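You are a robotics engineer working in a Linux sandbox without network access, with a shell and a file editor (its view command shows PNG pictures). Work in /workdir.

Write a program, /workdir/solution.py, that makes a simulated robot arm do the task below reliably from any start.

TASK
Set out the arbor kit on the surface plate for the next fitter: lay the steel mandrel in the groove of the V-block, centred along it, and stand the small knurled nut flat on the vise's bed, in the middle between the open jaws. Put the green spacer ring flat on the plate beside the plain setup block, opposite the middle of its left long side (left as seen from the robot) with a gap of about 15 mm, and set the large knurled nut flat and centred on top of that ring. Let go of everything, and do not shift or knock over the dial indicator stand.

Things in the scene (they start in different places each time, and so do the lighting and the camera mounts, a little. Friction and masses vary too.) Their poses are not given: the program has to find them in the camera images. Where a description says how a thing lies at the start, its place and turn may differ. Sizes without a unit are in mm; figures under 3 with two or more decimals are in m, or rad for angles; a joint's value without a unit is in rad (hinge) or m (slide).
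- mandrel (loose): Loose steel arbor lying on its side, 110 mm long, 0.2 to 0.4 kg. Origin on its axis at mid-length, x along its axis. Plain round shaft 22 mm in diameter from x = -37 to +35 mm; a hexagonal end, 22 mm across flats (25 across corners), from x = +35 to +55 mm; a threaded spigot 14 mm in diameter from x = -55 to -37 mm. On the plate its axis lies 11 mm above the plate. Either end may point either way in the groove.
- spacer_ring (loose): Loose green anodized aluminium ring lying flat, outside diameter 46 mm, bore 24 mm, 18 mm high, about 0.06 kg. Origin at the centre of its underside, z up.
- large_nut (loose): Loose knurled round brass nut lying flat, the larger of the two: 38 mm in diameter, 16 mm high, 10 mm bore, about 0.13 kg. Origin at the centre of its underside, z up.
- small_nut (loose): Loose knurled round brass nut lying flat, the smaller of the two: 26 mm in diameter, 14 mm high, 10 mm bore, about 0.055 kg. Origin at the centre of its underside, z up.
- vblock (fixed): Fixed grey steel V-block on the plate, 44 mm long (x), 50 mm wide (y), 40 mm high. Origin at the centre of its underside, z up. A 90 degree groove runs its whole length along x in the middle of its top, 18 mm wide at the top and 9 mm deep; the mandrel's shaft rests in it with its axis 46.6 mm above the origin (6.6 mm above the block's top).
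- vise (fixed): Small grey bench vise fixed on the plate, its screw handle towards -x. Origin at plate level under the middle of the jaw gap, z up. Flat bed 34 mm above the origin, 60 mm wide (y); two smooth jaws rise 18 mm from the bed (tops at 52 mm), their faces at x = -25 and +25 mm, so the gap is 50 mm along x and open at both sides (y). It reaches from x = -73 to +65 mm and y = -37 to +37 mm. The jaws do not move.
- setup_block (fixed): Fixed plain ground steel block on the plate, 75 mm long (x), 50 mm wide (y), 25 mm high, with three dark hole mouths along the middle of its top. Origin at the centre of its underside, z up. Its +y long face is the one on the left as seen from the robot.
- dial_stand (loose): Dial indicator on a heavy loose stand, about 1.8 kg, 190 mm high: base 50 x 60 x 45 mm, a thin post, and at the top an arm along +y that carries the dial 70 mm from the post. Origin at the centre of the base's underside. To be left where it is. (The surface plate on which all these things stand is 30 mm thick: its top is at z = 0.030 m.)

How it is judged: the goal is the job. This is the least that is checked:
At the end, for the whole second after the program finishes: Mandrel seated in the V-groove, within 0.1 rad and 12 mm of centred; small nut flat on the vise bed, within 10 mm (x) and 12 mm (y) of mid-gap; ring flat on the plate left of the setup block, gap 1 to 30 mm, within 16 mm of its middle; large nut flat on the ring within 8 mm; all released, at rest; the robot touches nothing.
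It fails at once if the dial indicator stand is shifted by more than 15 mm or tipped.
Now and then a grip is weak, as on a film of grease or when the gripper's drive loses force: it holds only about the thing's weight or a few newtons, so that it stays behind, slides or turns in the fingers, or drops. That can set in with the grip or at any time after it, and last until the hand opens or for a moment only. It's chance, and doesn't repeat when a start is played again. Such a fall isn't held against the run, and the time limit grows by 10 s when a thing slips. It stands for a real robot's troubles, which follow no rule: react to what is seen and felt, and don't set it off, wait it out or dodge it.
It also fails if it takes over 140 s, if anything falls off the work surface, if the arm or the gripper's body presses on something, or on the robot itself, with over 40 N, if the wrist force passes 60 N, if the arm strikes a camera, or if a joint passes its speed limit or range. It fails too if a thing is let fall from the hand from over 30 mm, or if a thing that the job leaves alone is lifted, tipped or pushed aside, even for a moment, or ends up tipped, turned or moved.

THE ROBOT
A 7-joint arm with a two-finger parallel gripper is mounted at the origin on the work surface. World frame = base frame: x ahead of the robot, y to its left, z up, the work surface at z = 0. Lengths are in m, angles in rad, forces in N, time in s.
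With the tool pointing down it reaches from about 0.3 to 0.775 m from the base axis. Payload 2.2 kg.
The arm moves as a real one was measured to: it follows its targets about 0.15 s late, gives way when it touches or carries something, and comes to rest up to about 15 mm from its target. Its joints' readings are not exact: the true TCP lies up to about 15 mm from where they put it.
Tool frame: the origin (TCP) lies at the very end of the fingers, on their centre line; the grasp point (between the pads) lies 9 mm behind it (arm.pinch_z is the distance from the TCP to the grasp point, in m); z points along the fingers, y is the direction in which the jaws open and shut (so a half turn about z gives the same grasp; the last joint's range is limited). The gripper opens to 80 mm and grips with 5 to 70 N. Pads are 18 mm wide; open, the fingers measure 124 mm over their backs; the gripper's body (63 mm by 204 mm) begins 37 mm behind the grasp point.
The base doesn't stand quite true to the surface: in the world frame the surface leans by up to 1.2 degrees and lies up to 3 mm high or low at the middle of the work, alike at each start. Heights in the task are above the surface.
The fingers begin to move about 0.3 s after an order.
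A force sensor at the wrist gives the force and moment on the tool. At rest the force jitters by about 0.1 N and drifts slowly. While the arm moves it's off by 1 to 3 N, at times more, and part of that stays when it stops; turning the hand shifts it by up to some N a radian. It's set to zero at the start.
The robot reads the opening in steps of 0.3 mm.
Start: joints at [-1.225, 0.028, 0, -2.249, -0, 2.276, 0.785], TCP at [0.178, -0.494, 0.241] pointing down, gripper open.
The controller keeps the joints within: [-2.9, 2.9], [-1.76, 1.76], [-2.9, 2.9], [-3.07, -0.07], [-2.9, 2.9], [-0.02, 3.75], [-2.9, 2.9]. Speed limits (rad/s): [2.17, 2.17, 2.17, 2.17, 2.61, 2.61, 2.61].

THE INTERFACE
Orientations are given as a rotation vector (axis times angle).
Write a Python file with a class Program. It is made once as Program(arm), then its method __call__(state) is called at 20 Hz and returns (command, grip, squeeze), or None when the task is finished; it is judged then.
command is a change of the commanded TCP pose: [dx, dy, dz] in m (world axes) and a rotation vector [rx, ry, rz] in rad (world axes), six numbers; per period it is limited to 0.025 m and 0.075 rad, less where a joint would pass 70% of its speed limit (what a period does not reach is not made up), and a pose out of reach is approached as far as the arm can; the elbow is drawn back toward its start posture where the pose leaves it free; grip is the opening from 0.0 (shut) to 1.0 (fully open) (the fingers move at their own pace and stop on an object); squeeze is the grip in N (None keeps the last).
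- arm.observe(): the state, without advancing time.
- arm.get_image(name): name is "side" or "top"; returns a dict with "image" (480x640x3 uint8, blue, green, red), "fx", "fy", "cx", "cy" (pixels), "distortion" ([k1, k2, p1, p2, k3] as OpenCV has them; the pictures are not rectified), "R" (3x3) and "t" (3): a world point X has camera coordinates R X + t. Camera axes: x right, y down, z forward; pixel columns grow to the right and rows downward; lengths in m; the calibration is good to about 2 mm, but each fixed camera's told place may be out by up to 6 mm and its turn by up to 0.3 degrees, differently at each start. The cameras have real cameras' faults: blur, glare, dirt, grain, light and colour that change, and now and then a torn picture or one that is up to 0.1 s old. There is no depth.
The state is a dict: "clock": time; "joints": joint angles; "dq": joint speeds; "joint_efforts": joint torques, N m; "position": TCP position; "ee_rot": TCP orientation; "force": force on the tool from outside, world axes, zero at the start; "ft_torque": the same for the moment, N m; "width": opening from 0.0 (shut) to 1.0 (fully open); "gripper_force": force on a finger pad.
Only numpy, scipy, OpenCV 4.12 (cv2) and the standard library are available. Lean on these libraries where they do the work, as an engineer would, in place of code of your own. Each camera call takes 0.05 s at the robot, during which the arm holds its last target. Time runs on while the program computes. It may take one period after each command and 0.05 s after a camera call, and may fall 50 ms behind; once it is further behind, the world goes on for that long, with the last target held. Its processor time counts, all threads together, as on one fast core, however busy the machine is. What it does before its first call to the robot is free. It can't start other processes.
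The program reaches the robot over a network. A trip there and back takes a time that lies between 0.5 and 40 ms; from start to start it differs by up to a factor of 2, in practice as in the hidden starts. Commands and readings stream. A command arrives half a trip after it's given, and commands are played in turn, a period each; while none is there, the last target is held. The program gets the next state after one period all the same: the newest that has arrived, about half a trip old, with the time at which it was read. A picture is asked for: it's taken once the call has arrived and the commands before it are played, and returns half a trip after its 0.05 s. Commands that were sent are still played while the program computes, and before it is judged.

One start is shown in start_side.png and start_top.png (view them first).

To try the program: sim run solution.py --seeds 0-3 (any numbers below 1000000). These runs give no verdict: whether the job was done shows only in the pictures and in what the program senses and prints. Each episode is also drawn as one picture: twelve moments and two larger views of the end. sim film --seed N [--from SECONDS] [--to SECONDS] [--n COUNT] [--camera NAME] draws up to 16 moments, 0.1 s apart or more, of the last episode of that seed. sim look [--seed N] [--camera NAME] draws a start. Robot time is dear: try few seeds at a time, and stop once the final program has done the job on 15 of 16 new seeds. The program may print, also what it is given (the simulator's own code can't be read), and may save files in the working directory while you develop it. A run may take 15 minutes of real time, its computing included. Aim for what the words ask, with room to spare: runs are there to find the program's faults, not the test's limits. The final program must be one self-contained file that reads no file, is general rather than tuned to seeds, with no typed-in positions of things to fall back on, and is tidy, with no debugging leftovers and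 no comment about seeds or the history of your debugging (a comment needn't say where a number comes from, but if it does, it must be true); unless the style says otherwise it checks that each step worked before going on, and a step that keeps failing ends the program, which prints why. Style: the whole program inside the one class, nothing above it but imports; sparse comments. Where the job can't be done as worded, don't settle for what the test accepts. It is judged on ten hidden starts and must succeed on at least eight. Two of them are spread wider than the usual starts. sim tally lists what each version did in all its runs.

```bash
cd /workdir; ls -la; sim --help; nproc; python3 -V
```

View /workdir/start_side.png

View /workdir/start_top.png

```text
total 692
drwxr-xr-x  3 agent agent   4096 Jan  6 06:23 .
drwxr-xr-x 23 root  root    4096 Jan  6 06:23 ..
drwxr-xr-x  2 agent agent   4096 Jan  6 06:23 pics
-rw-r--r--  1 agent agent 307085 Jan  1  1970 start_side.png
-rw-r--r--  1 agent agent 387526 Jan  1  1970 start_top.png
usage: sim [-h] {run,look,film,tally} ...

positional arguments:
  {run,look,film,tally}

options:
  -h, --help            show this help message and exit
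4
Python 3.13.15
```

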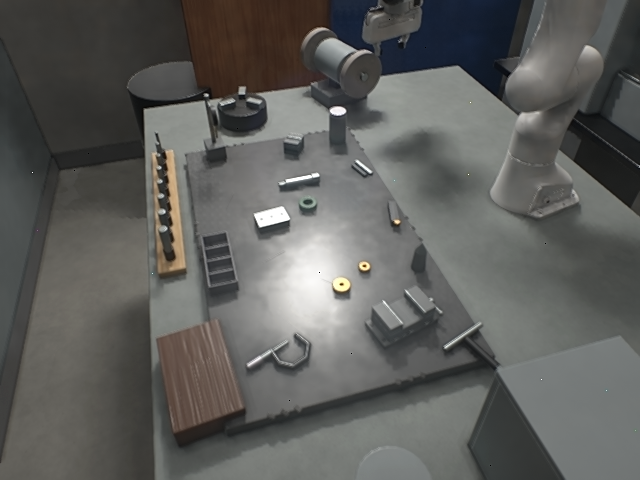

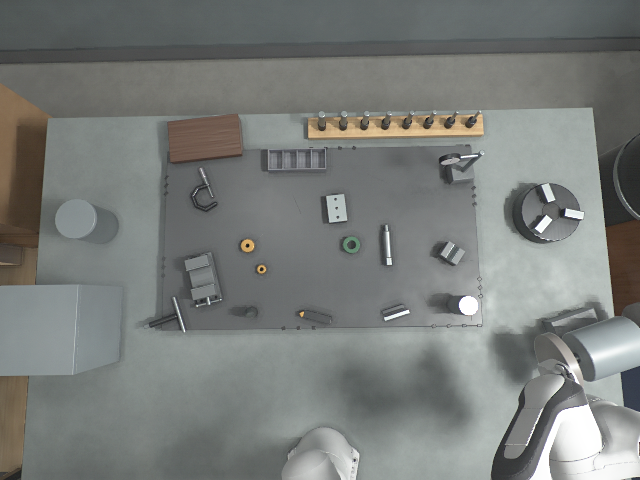

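```bash
cd /workdir; for c in run look film tally; do sim $c --help; done; ls pics; sim look --seed 1; ls pics; python3 -c "import scipy,cv2,numpy;print(scipy.__version__,cv2.__version__,numpy.__version__)"; pip list 2>/dev/null
```

```text
usage: sim run [-h] [--seeds SEEDS] [--film] program

positional arguments:
  program

options:
  -h, --help     show this help message and exit
  --seeds SEEDS
  --film
usage: sim look [-h] [--seed SEED] [--camera CAMERA]

options:
  -h, --help       show this help message and exit
  --seed SEED
  --camera CAMERA
usage: sim film [-h] [--seed SEED] [--from START] [--to STOP] [--n N]
                [--camera CAMERA]

options:
  -h, --help       show this help message and exit
  --seed SEED
  --from START
  --to STOP
  --n N
  --camera CAMERA
usage: sim tally [-h] [program]

positional arguments:
  program

options:
  -h, --help  show this help message and exit
picture: /workdir/pics/look_1.png
look_1.png
1.16.1 4.12.0 2.3.5
```

```bash
cd /workdir; mkdir -p data; cat > cap.py <<'E'
import numpy as np, pickle, time, os
class Program:
    def __init__(s, arm):
        s.arm=arm
        print([a for a in dir(arm) if not a.startswith('_')], arm.pinch_z)
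    def __call__(s, st):
        d={'top':[s.arm.get_image('top') for _ in range(5)],'side':[s.arm.get_image('side') for _ in range(5)],'st':st}
        n=len(os.listdir('/workdir/data'))
        pickle.dump(d,open('/workdir/data/c%02d.pkl'%n,'wb'))
        print(n,st)
        for k in('top','side'):
            c=d[k][0]; print({a:c[a] for a in c if a!='image'}, -np.array(c['R']).T@c['t'])
        return None
E
time sim run cap.py --seeds 0-1; ls data pics
```

View /workdir/pics/look_1.png

```text
seed 0: ran (1.95 s)
  peaks (forces smoothed over 0.04 s; joint_speed as a share of its limit): {'wrist_N': 0.06, 'joint_speed': 0.0}
  printed:
    ['PlanningError', 'get_image', 'observe', 'pinch_z'] 0.0088
    1 {'clock': 0.0, 'joints': array([-1.22510567e+00,  3.12434568e-02,  1.10831664e-04, -2.24811230e+00,
           -1.31303558e-07,  2.27634469e+00,  7.85410870e-01]), 'dq': array([-8.53466620e-04, -3.27035357e-04, -7.26916256e-04,  2.34295213e-04,
            4.64999534e-04,  1.21071210e-03,  4.58697252e-05]), 'joint_efforts': array([ 2.14416809e-01, -3.06039224e+01,  3.19918886e-01,  2.10698890e+01,
            4.55440297e-01,  2.37362293e+00, -2.82900366e-02]), 'position': array([ 0.17792504, -0.49385429,  0.23956249]), 'ee_rot': array([-2.56906445,  1.80516102,  0.00386482]), 'force': array([0., 0., 0.]), 'ft_torque': array([-0.00373422, -0.00241543, -0.00561686]), 'gripper_force': 0.0, 'width': 1.0017391304347827}
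    {'fx': 428.95, 'fy': 428.95, 'cx': 320.86, 'cy': 239.125, 'distortion': array([0., 0., 0., 0., 0.]), 'R': array([[-0.00729763, -0.99972479,  0.02229549],
           [-0.98801873,  0.0037713 , -0.15428792],
           [ 0.15416137, -0.0231543 , -0.98777434]]), 't': array([-0.00634553,  0.57807021,  1.12502265])} [0.39766286 0.01752525 1.20059923]
    {'fx': 493.37, 'fy': 493.37, 'cx': 316.42, 'cy': 217.2, 'distortion': array([0., 0., 0., 0., 0.]), 'R': array([[-0.97297829,  0.2305132 ,  0.01330075],
           [ 0.13509624,  0.61505398, -0.77682534],
           [-0.18724918, -0.75403731, -0.62957564]]), 't': array([ 0.56024162, -0.01753013,  1.28825512])} [0.78869589 0.85303131 0.78998455]
seed 1: ran (1.97 s)
  peaks (forces smoothed over 0.04 s; joint_speed as a share of its limit): {'wrist_N': 0.06, 'joint_speed': 0.0}
  printed:
    ['PlanningError', 'get_image', 'observe', 'pinch_z'] 0.0088
    0 {'clock': 0.0, 'joints': array([-1.22509876e+00,  3.12497856e-02,  1.01200897e-04, -2.24811917e+00,
            1.81950306e-06,  2.27636296e+00,  7.85397220e-01]), 'dq': array([-7.29870904e-04, -1.31464908e-05,  8.85629909e-04,  9.65481408e-04,
            5.71094929e-04,  5.69153846e-04,  2.88016261e-04]), 'joint_efforts': array([ 2.21970449e-01, -3.05477161e+01,  3.46939281e-01,  2.11367963e+01,
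            5.05508115e-01,  2.39521006e+00, -2.91700754e-02]), 'position': array([ 0.17792408, -0.4938553 ,  0.23955779]), 'ee_rot': array([-2.56907475,  1.80514972,  0.00385723]), 'force': array([0., 0., 0.]), 'ft_torque': array([ 0.00554278, -0.01268162,  0.00375199]), 'gripper_force': 0.0, 'width': 1.0017391304347827}
    {'fx': 428.95, 'fy': 428.95, 'cx': 320.86, 'cy': 239.125, 'distortion': array([0., 0., 0., 0., 0.]), 'R': array([[-0.0199147 , -0.99966667,  0.01643028],
           [-0.98646075,  0.01697067, -0.16311712],
           [ 0.16278391, -0.01945626, -0.98646989]]), 't': array([0.01601976, 0.57379639, 1.1436028 ])} [0.3801865  0.02852694 1.22146254]
    {'fx': 493.37, 'fy': 493.37, 'cx': 316.42, 'cy': 217.2, 'distortion': array([0., 0., 0., 0., 0.]), 'R': array([[-0.9651    ,  0.26104287, -0.02094289],
           [ 0.18153065,  0.60920348, -0.77195709],
           [-0.18875541, -0.74881756, -0.63532956]]), 't': array([ 0.55111759, -0.05093812,  1.30937902])} [0.78828279 0.86765238 0.80410715]
2 run
data:
c00.pkl
c01.pkl

pics:
look_1.png

real	0m14.694s
user	0m0.059s
sys	0m0.016s
```

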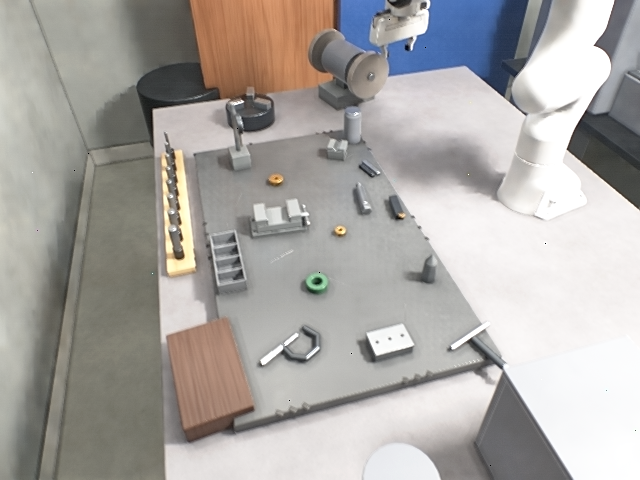

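```bash
cd /workdir; mv data/c01.pkl data/s0.pkl; mv data/c00.pkl data/s1.pkl; cat > cap.py <<'E'
import numpy as np, pickle, time, os
class Program:
    def __init__(s, arm):
        s.arm=arm
    def __call__(s, st):
        d={'top':[s.arm.get_image('top') for _ in range(5)],'side':[s.arm.get_image('side') for _ in range(5)],'st':st}
        n='%d'%abs(d['top'][0]['t'][0]*1e9)
        pickle.dump(d,open('/workdir/data/c%s.pkl'%n,'wb'))
        print('ID',n)
        return None
E
sim run cap.py --seeds 2-23 > o.txt; awk '/^seed/{s=$2; sub(":","",s)} /ID/{print "mv data/c"$2".pkl data/s"s".pkl"}' o.txt | sh; ls data
cat > mont.py <<'E'
import pickle,cv2,numpy as np
for g in range(2):
  ims=[]
  for s in range(12*g,12*g+12):
    d=pickle.load(open(f'data/s{s}.pkl','rb'))
    im=cv2.resize(d['top'][0]['image'][110:360,135:515],None,fx=1.6,fy=1.6,interpolation=cv2.INTER_CUBIC)
    cv2.putText(im,str(s),(5,20),0,.7,(0,0,255),2); ims.append(im)
  cv2.imwrite(f'pics/m{g}.png',np.vstack([np.hstack(ims[i:i+3]) for i in range(0,12,3)]))
E
python3 mont.py
```

View /workdir/pics/m0.png

View /workdir/pics/m1.png

```text
s0.pkl
s1.pkl
s10.pkl
s11.pkl
s12.pkl
s13.pkl
s14.pkl
s15.pkl
s16.pkl
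s17.pkl
s18.pkl
s19.pkl
s2.pkl
s20.pkl
s21.pkl
s22.pkl
s23.pkl
s3.pkl
s4.pkl
s5.pkl
s6.pkl
s7.pkl
s8.pkl
s9.pkl
```

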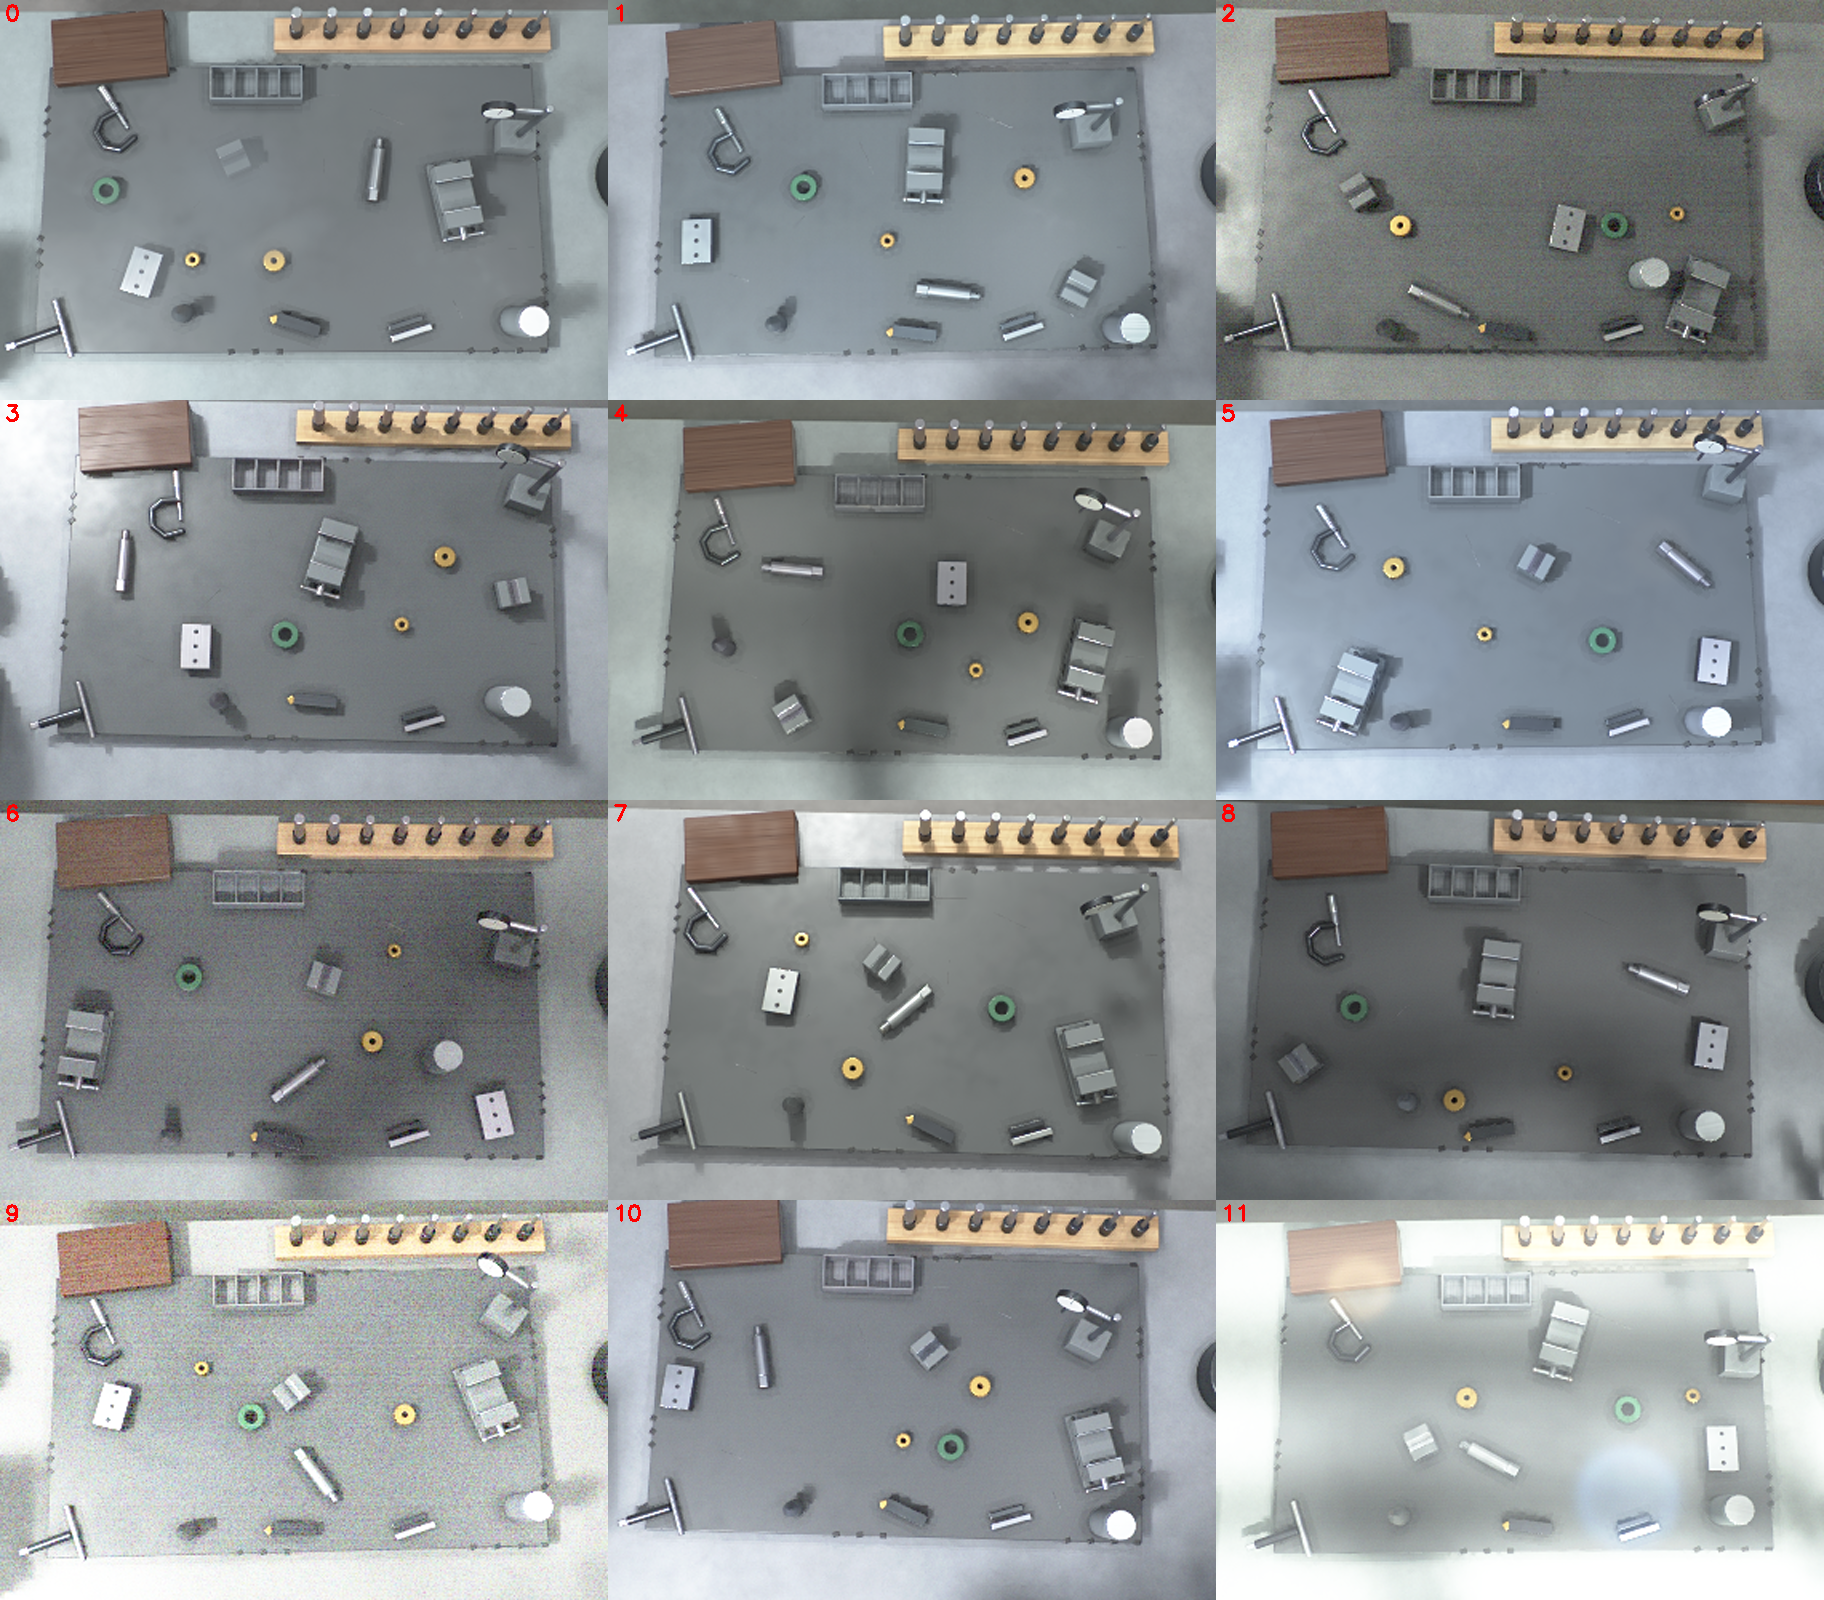

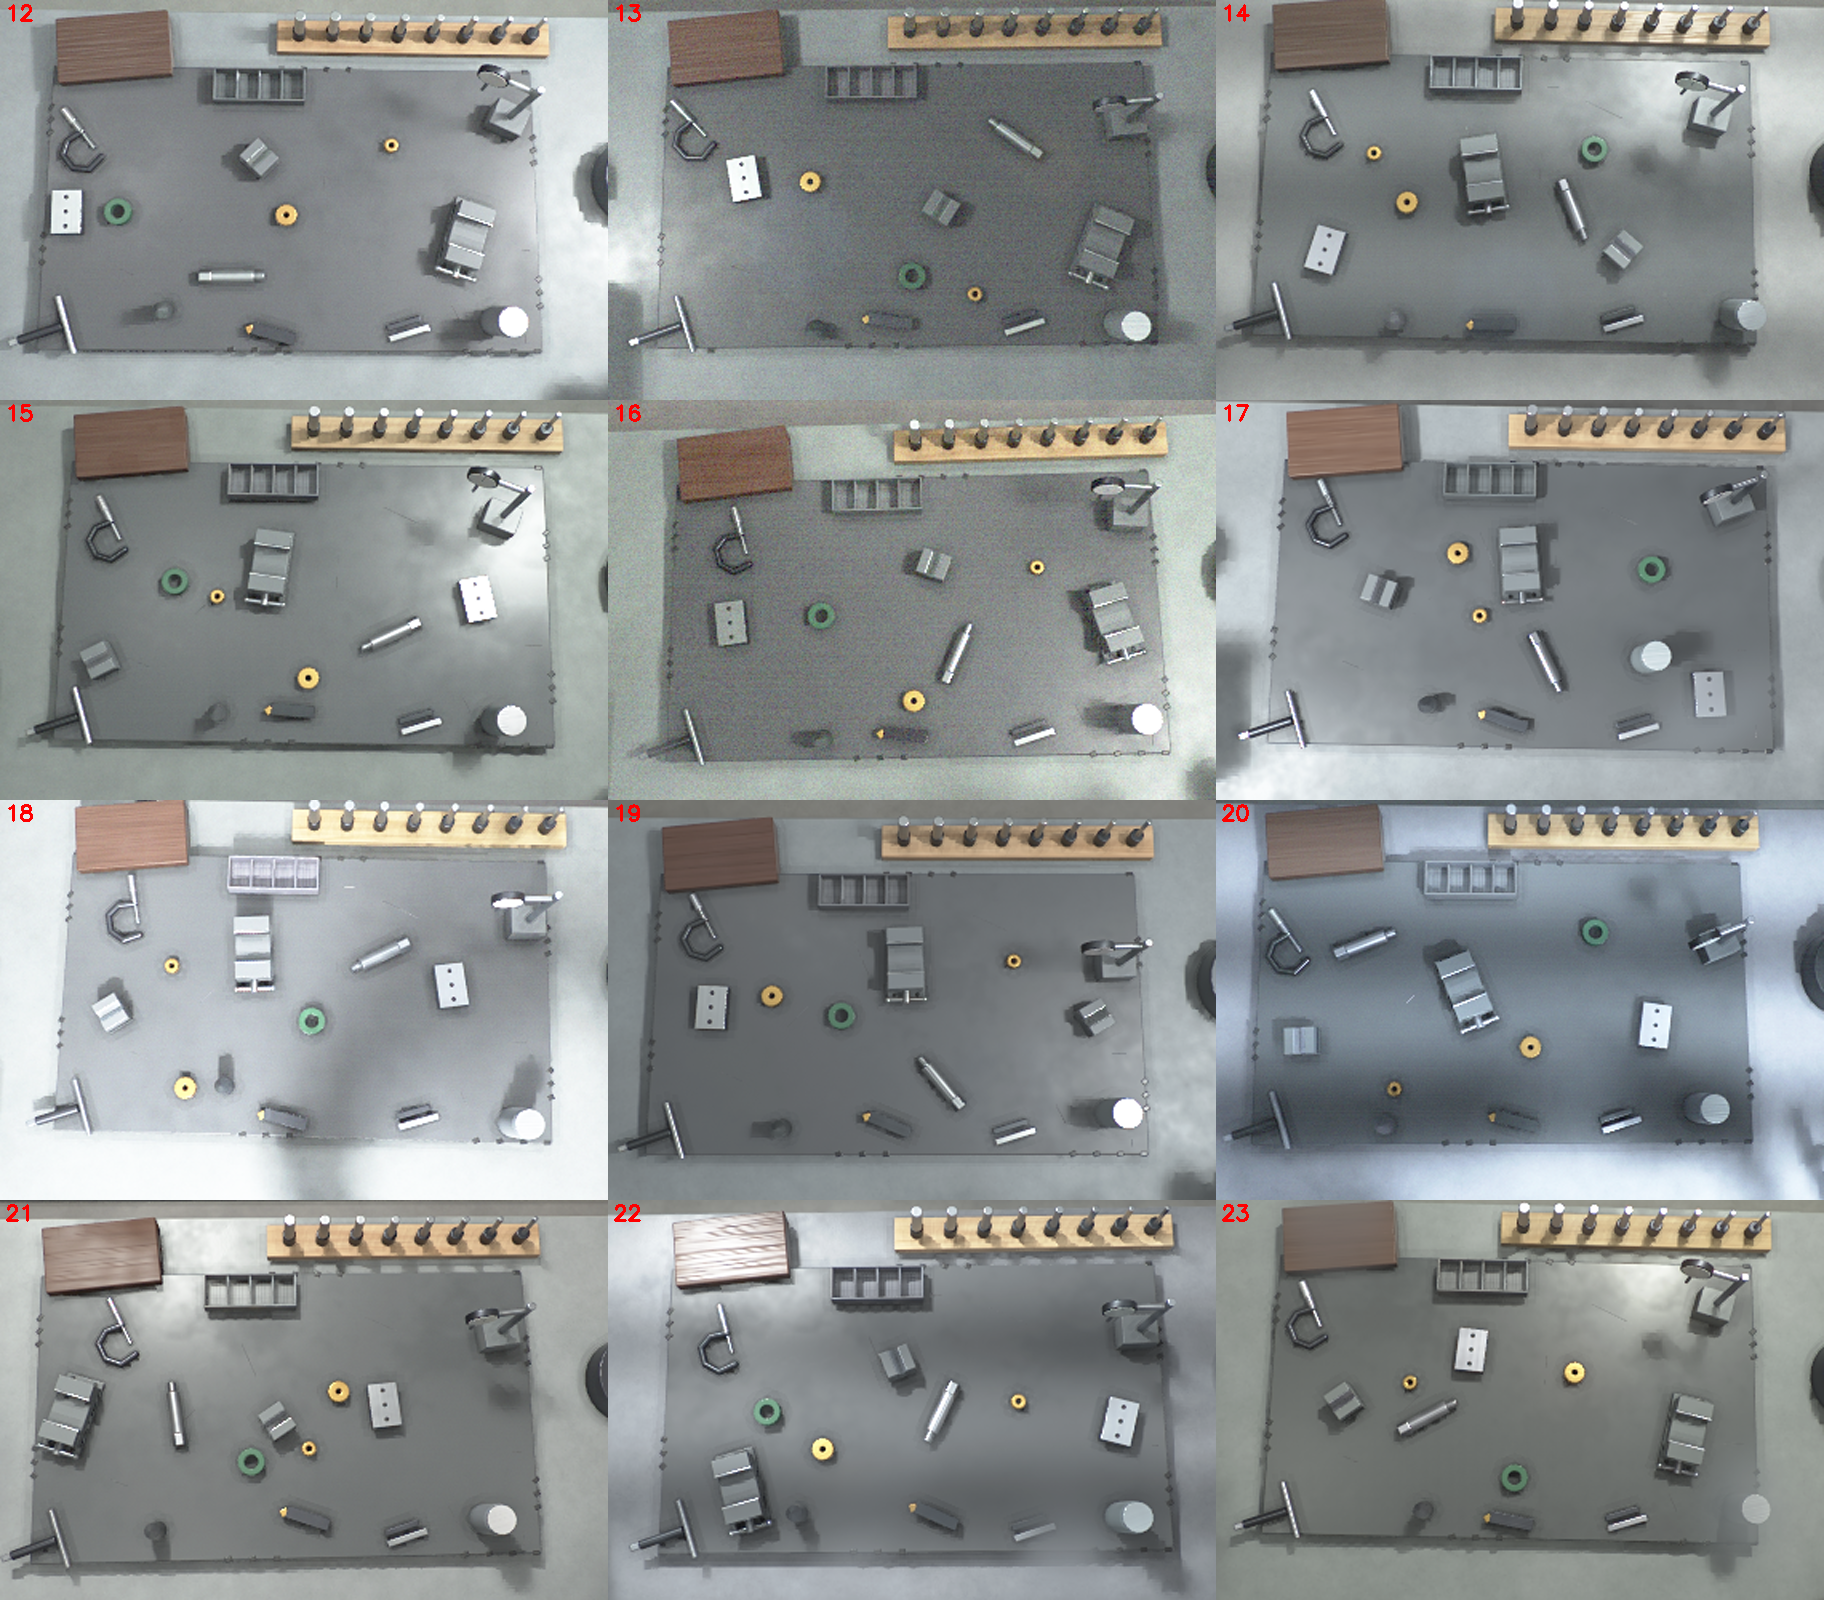

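```bash
cd /workdir; cat > z.py <<'E'
import pickle,cv2,numpy as np,sys
ims=[]
for s in sys.argv[1:]:
    d=pickle.load(open(f'data/s{s}.pkl','rb'))
    a=np.mean([c['image'] for c in d['top']],0).astype(np.uint8)[110:360,135:515]
    b=np.mean([c['image'] for c in d['side']],0).astype(np.uint8)[90:440,150:530]
    ims.append(cv2.resize(np.vstack([a,b]),None,fx=2.5,fy=2.5,interpolation=cv2.INTER_CUBIC))
cv2.imwrite('pics/z.png',np.hstack(ims))
E
python3 z.py 12 10
```

View /workdir/pics/z.png

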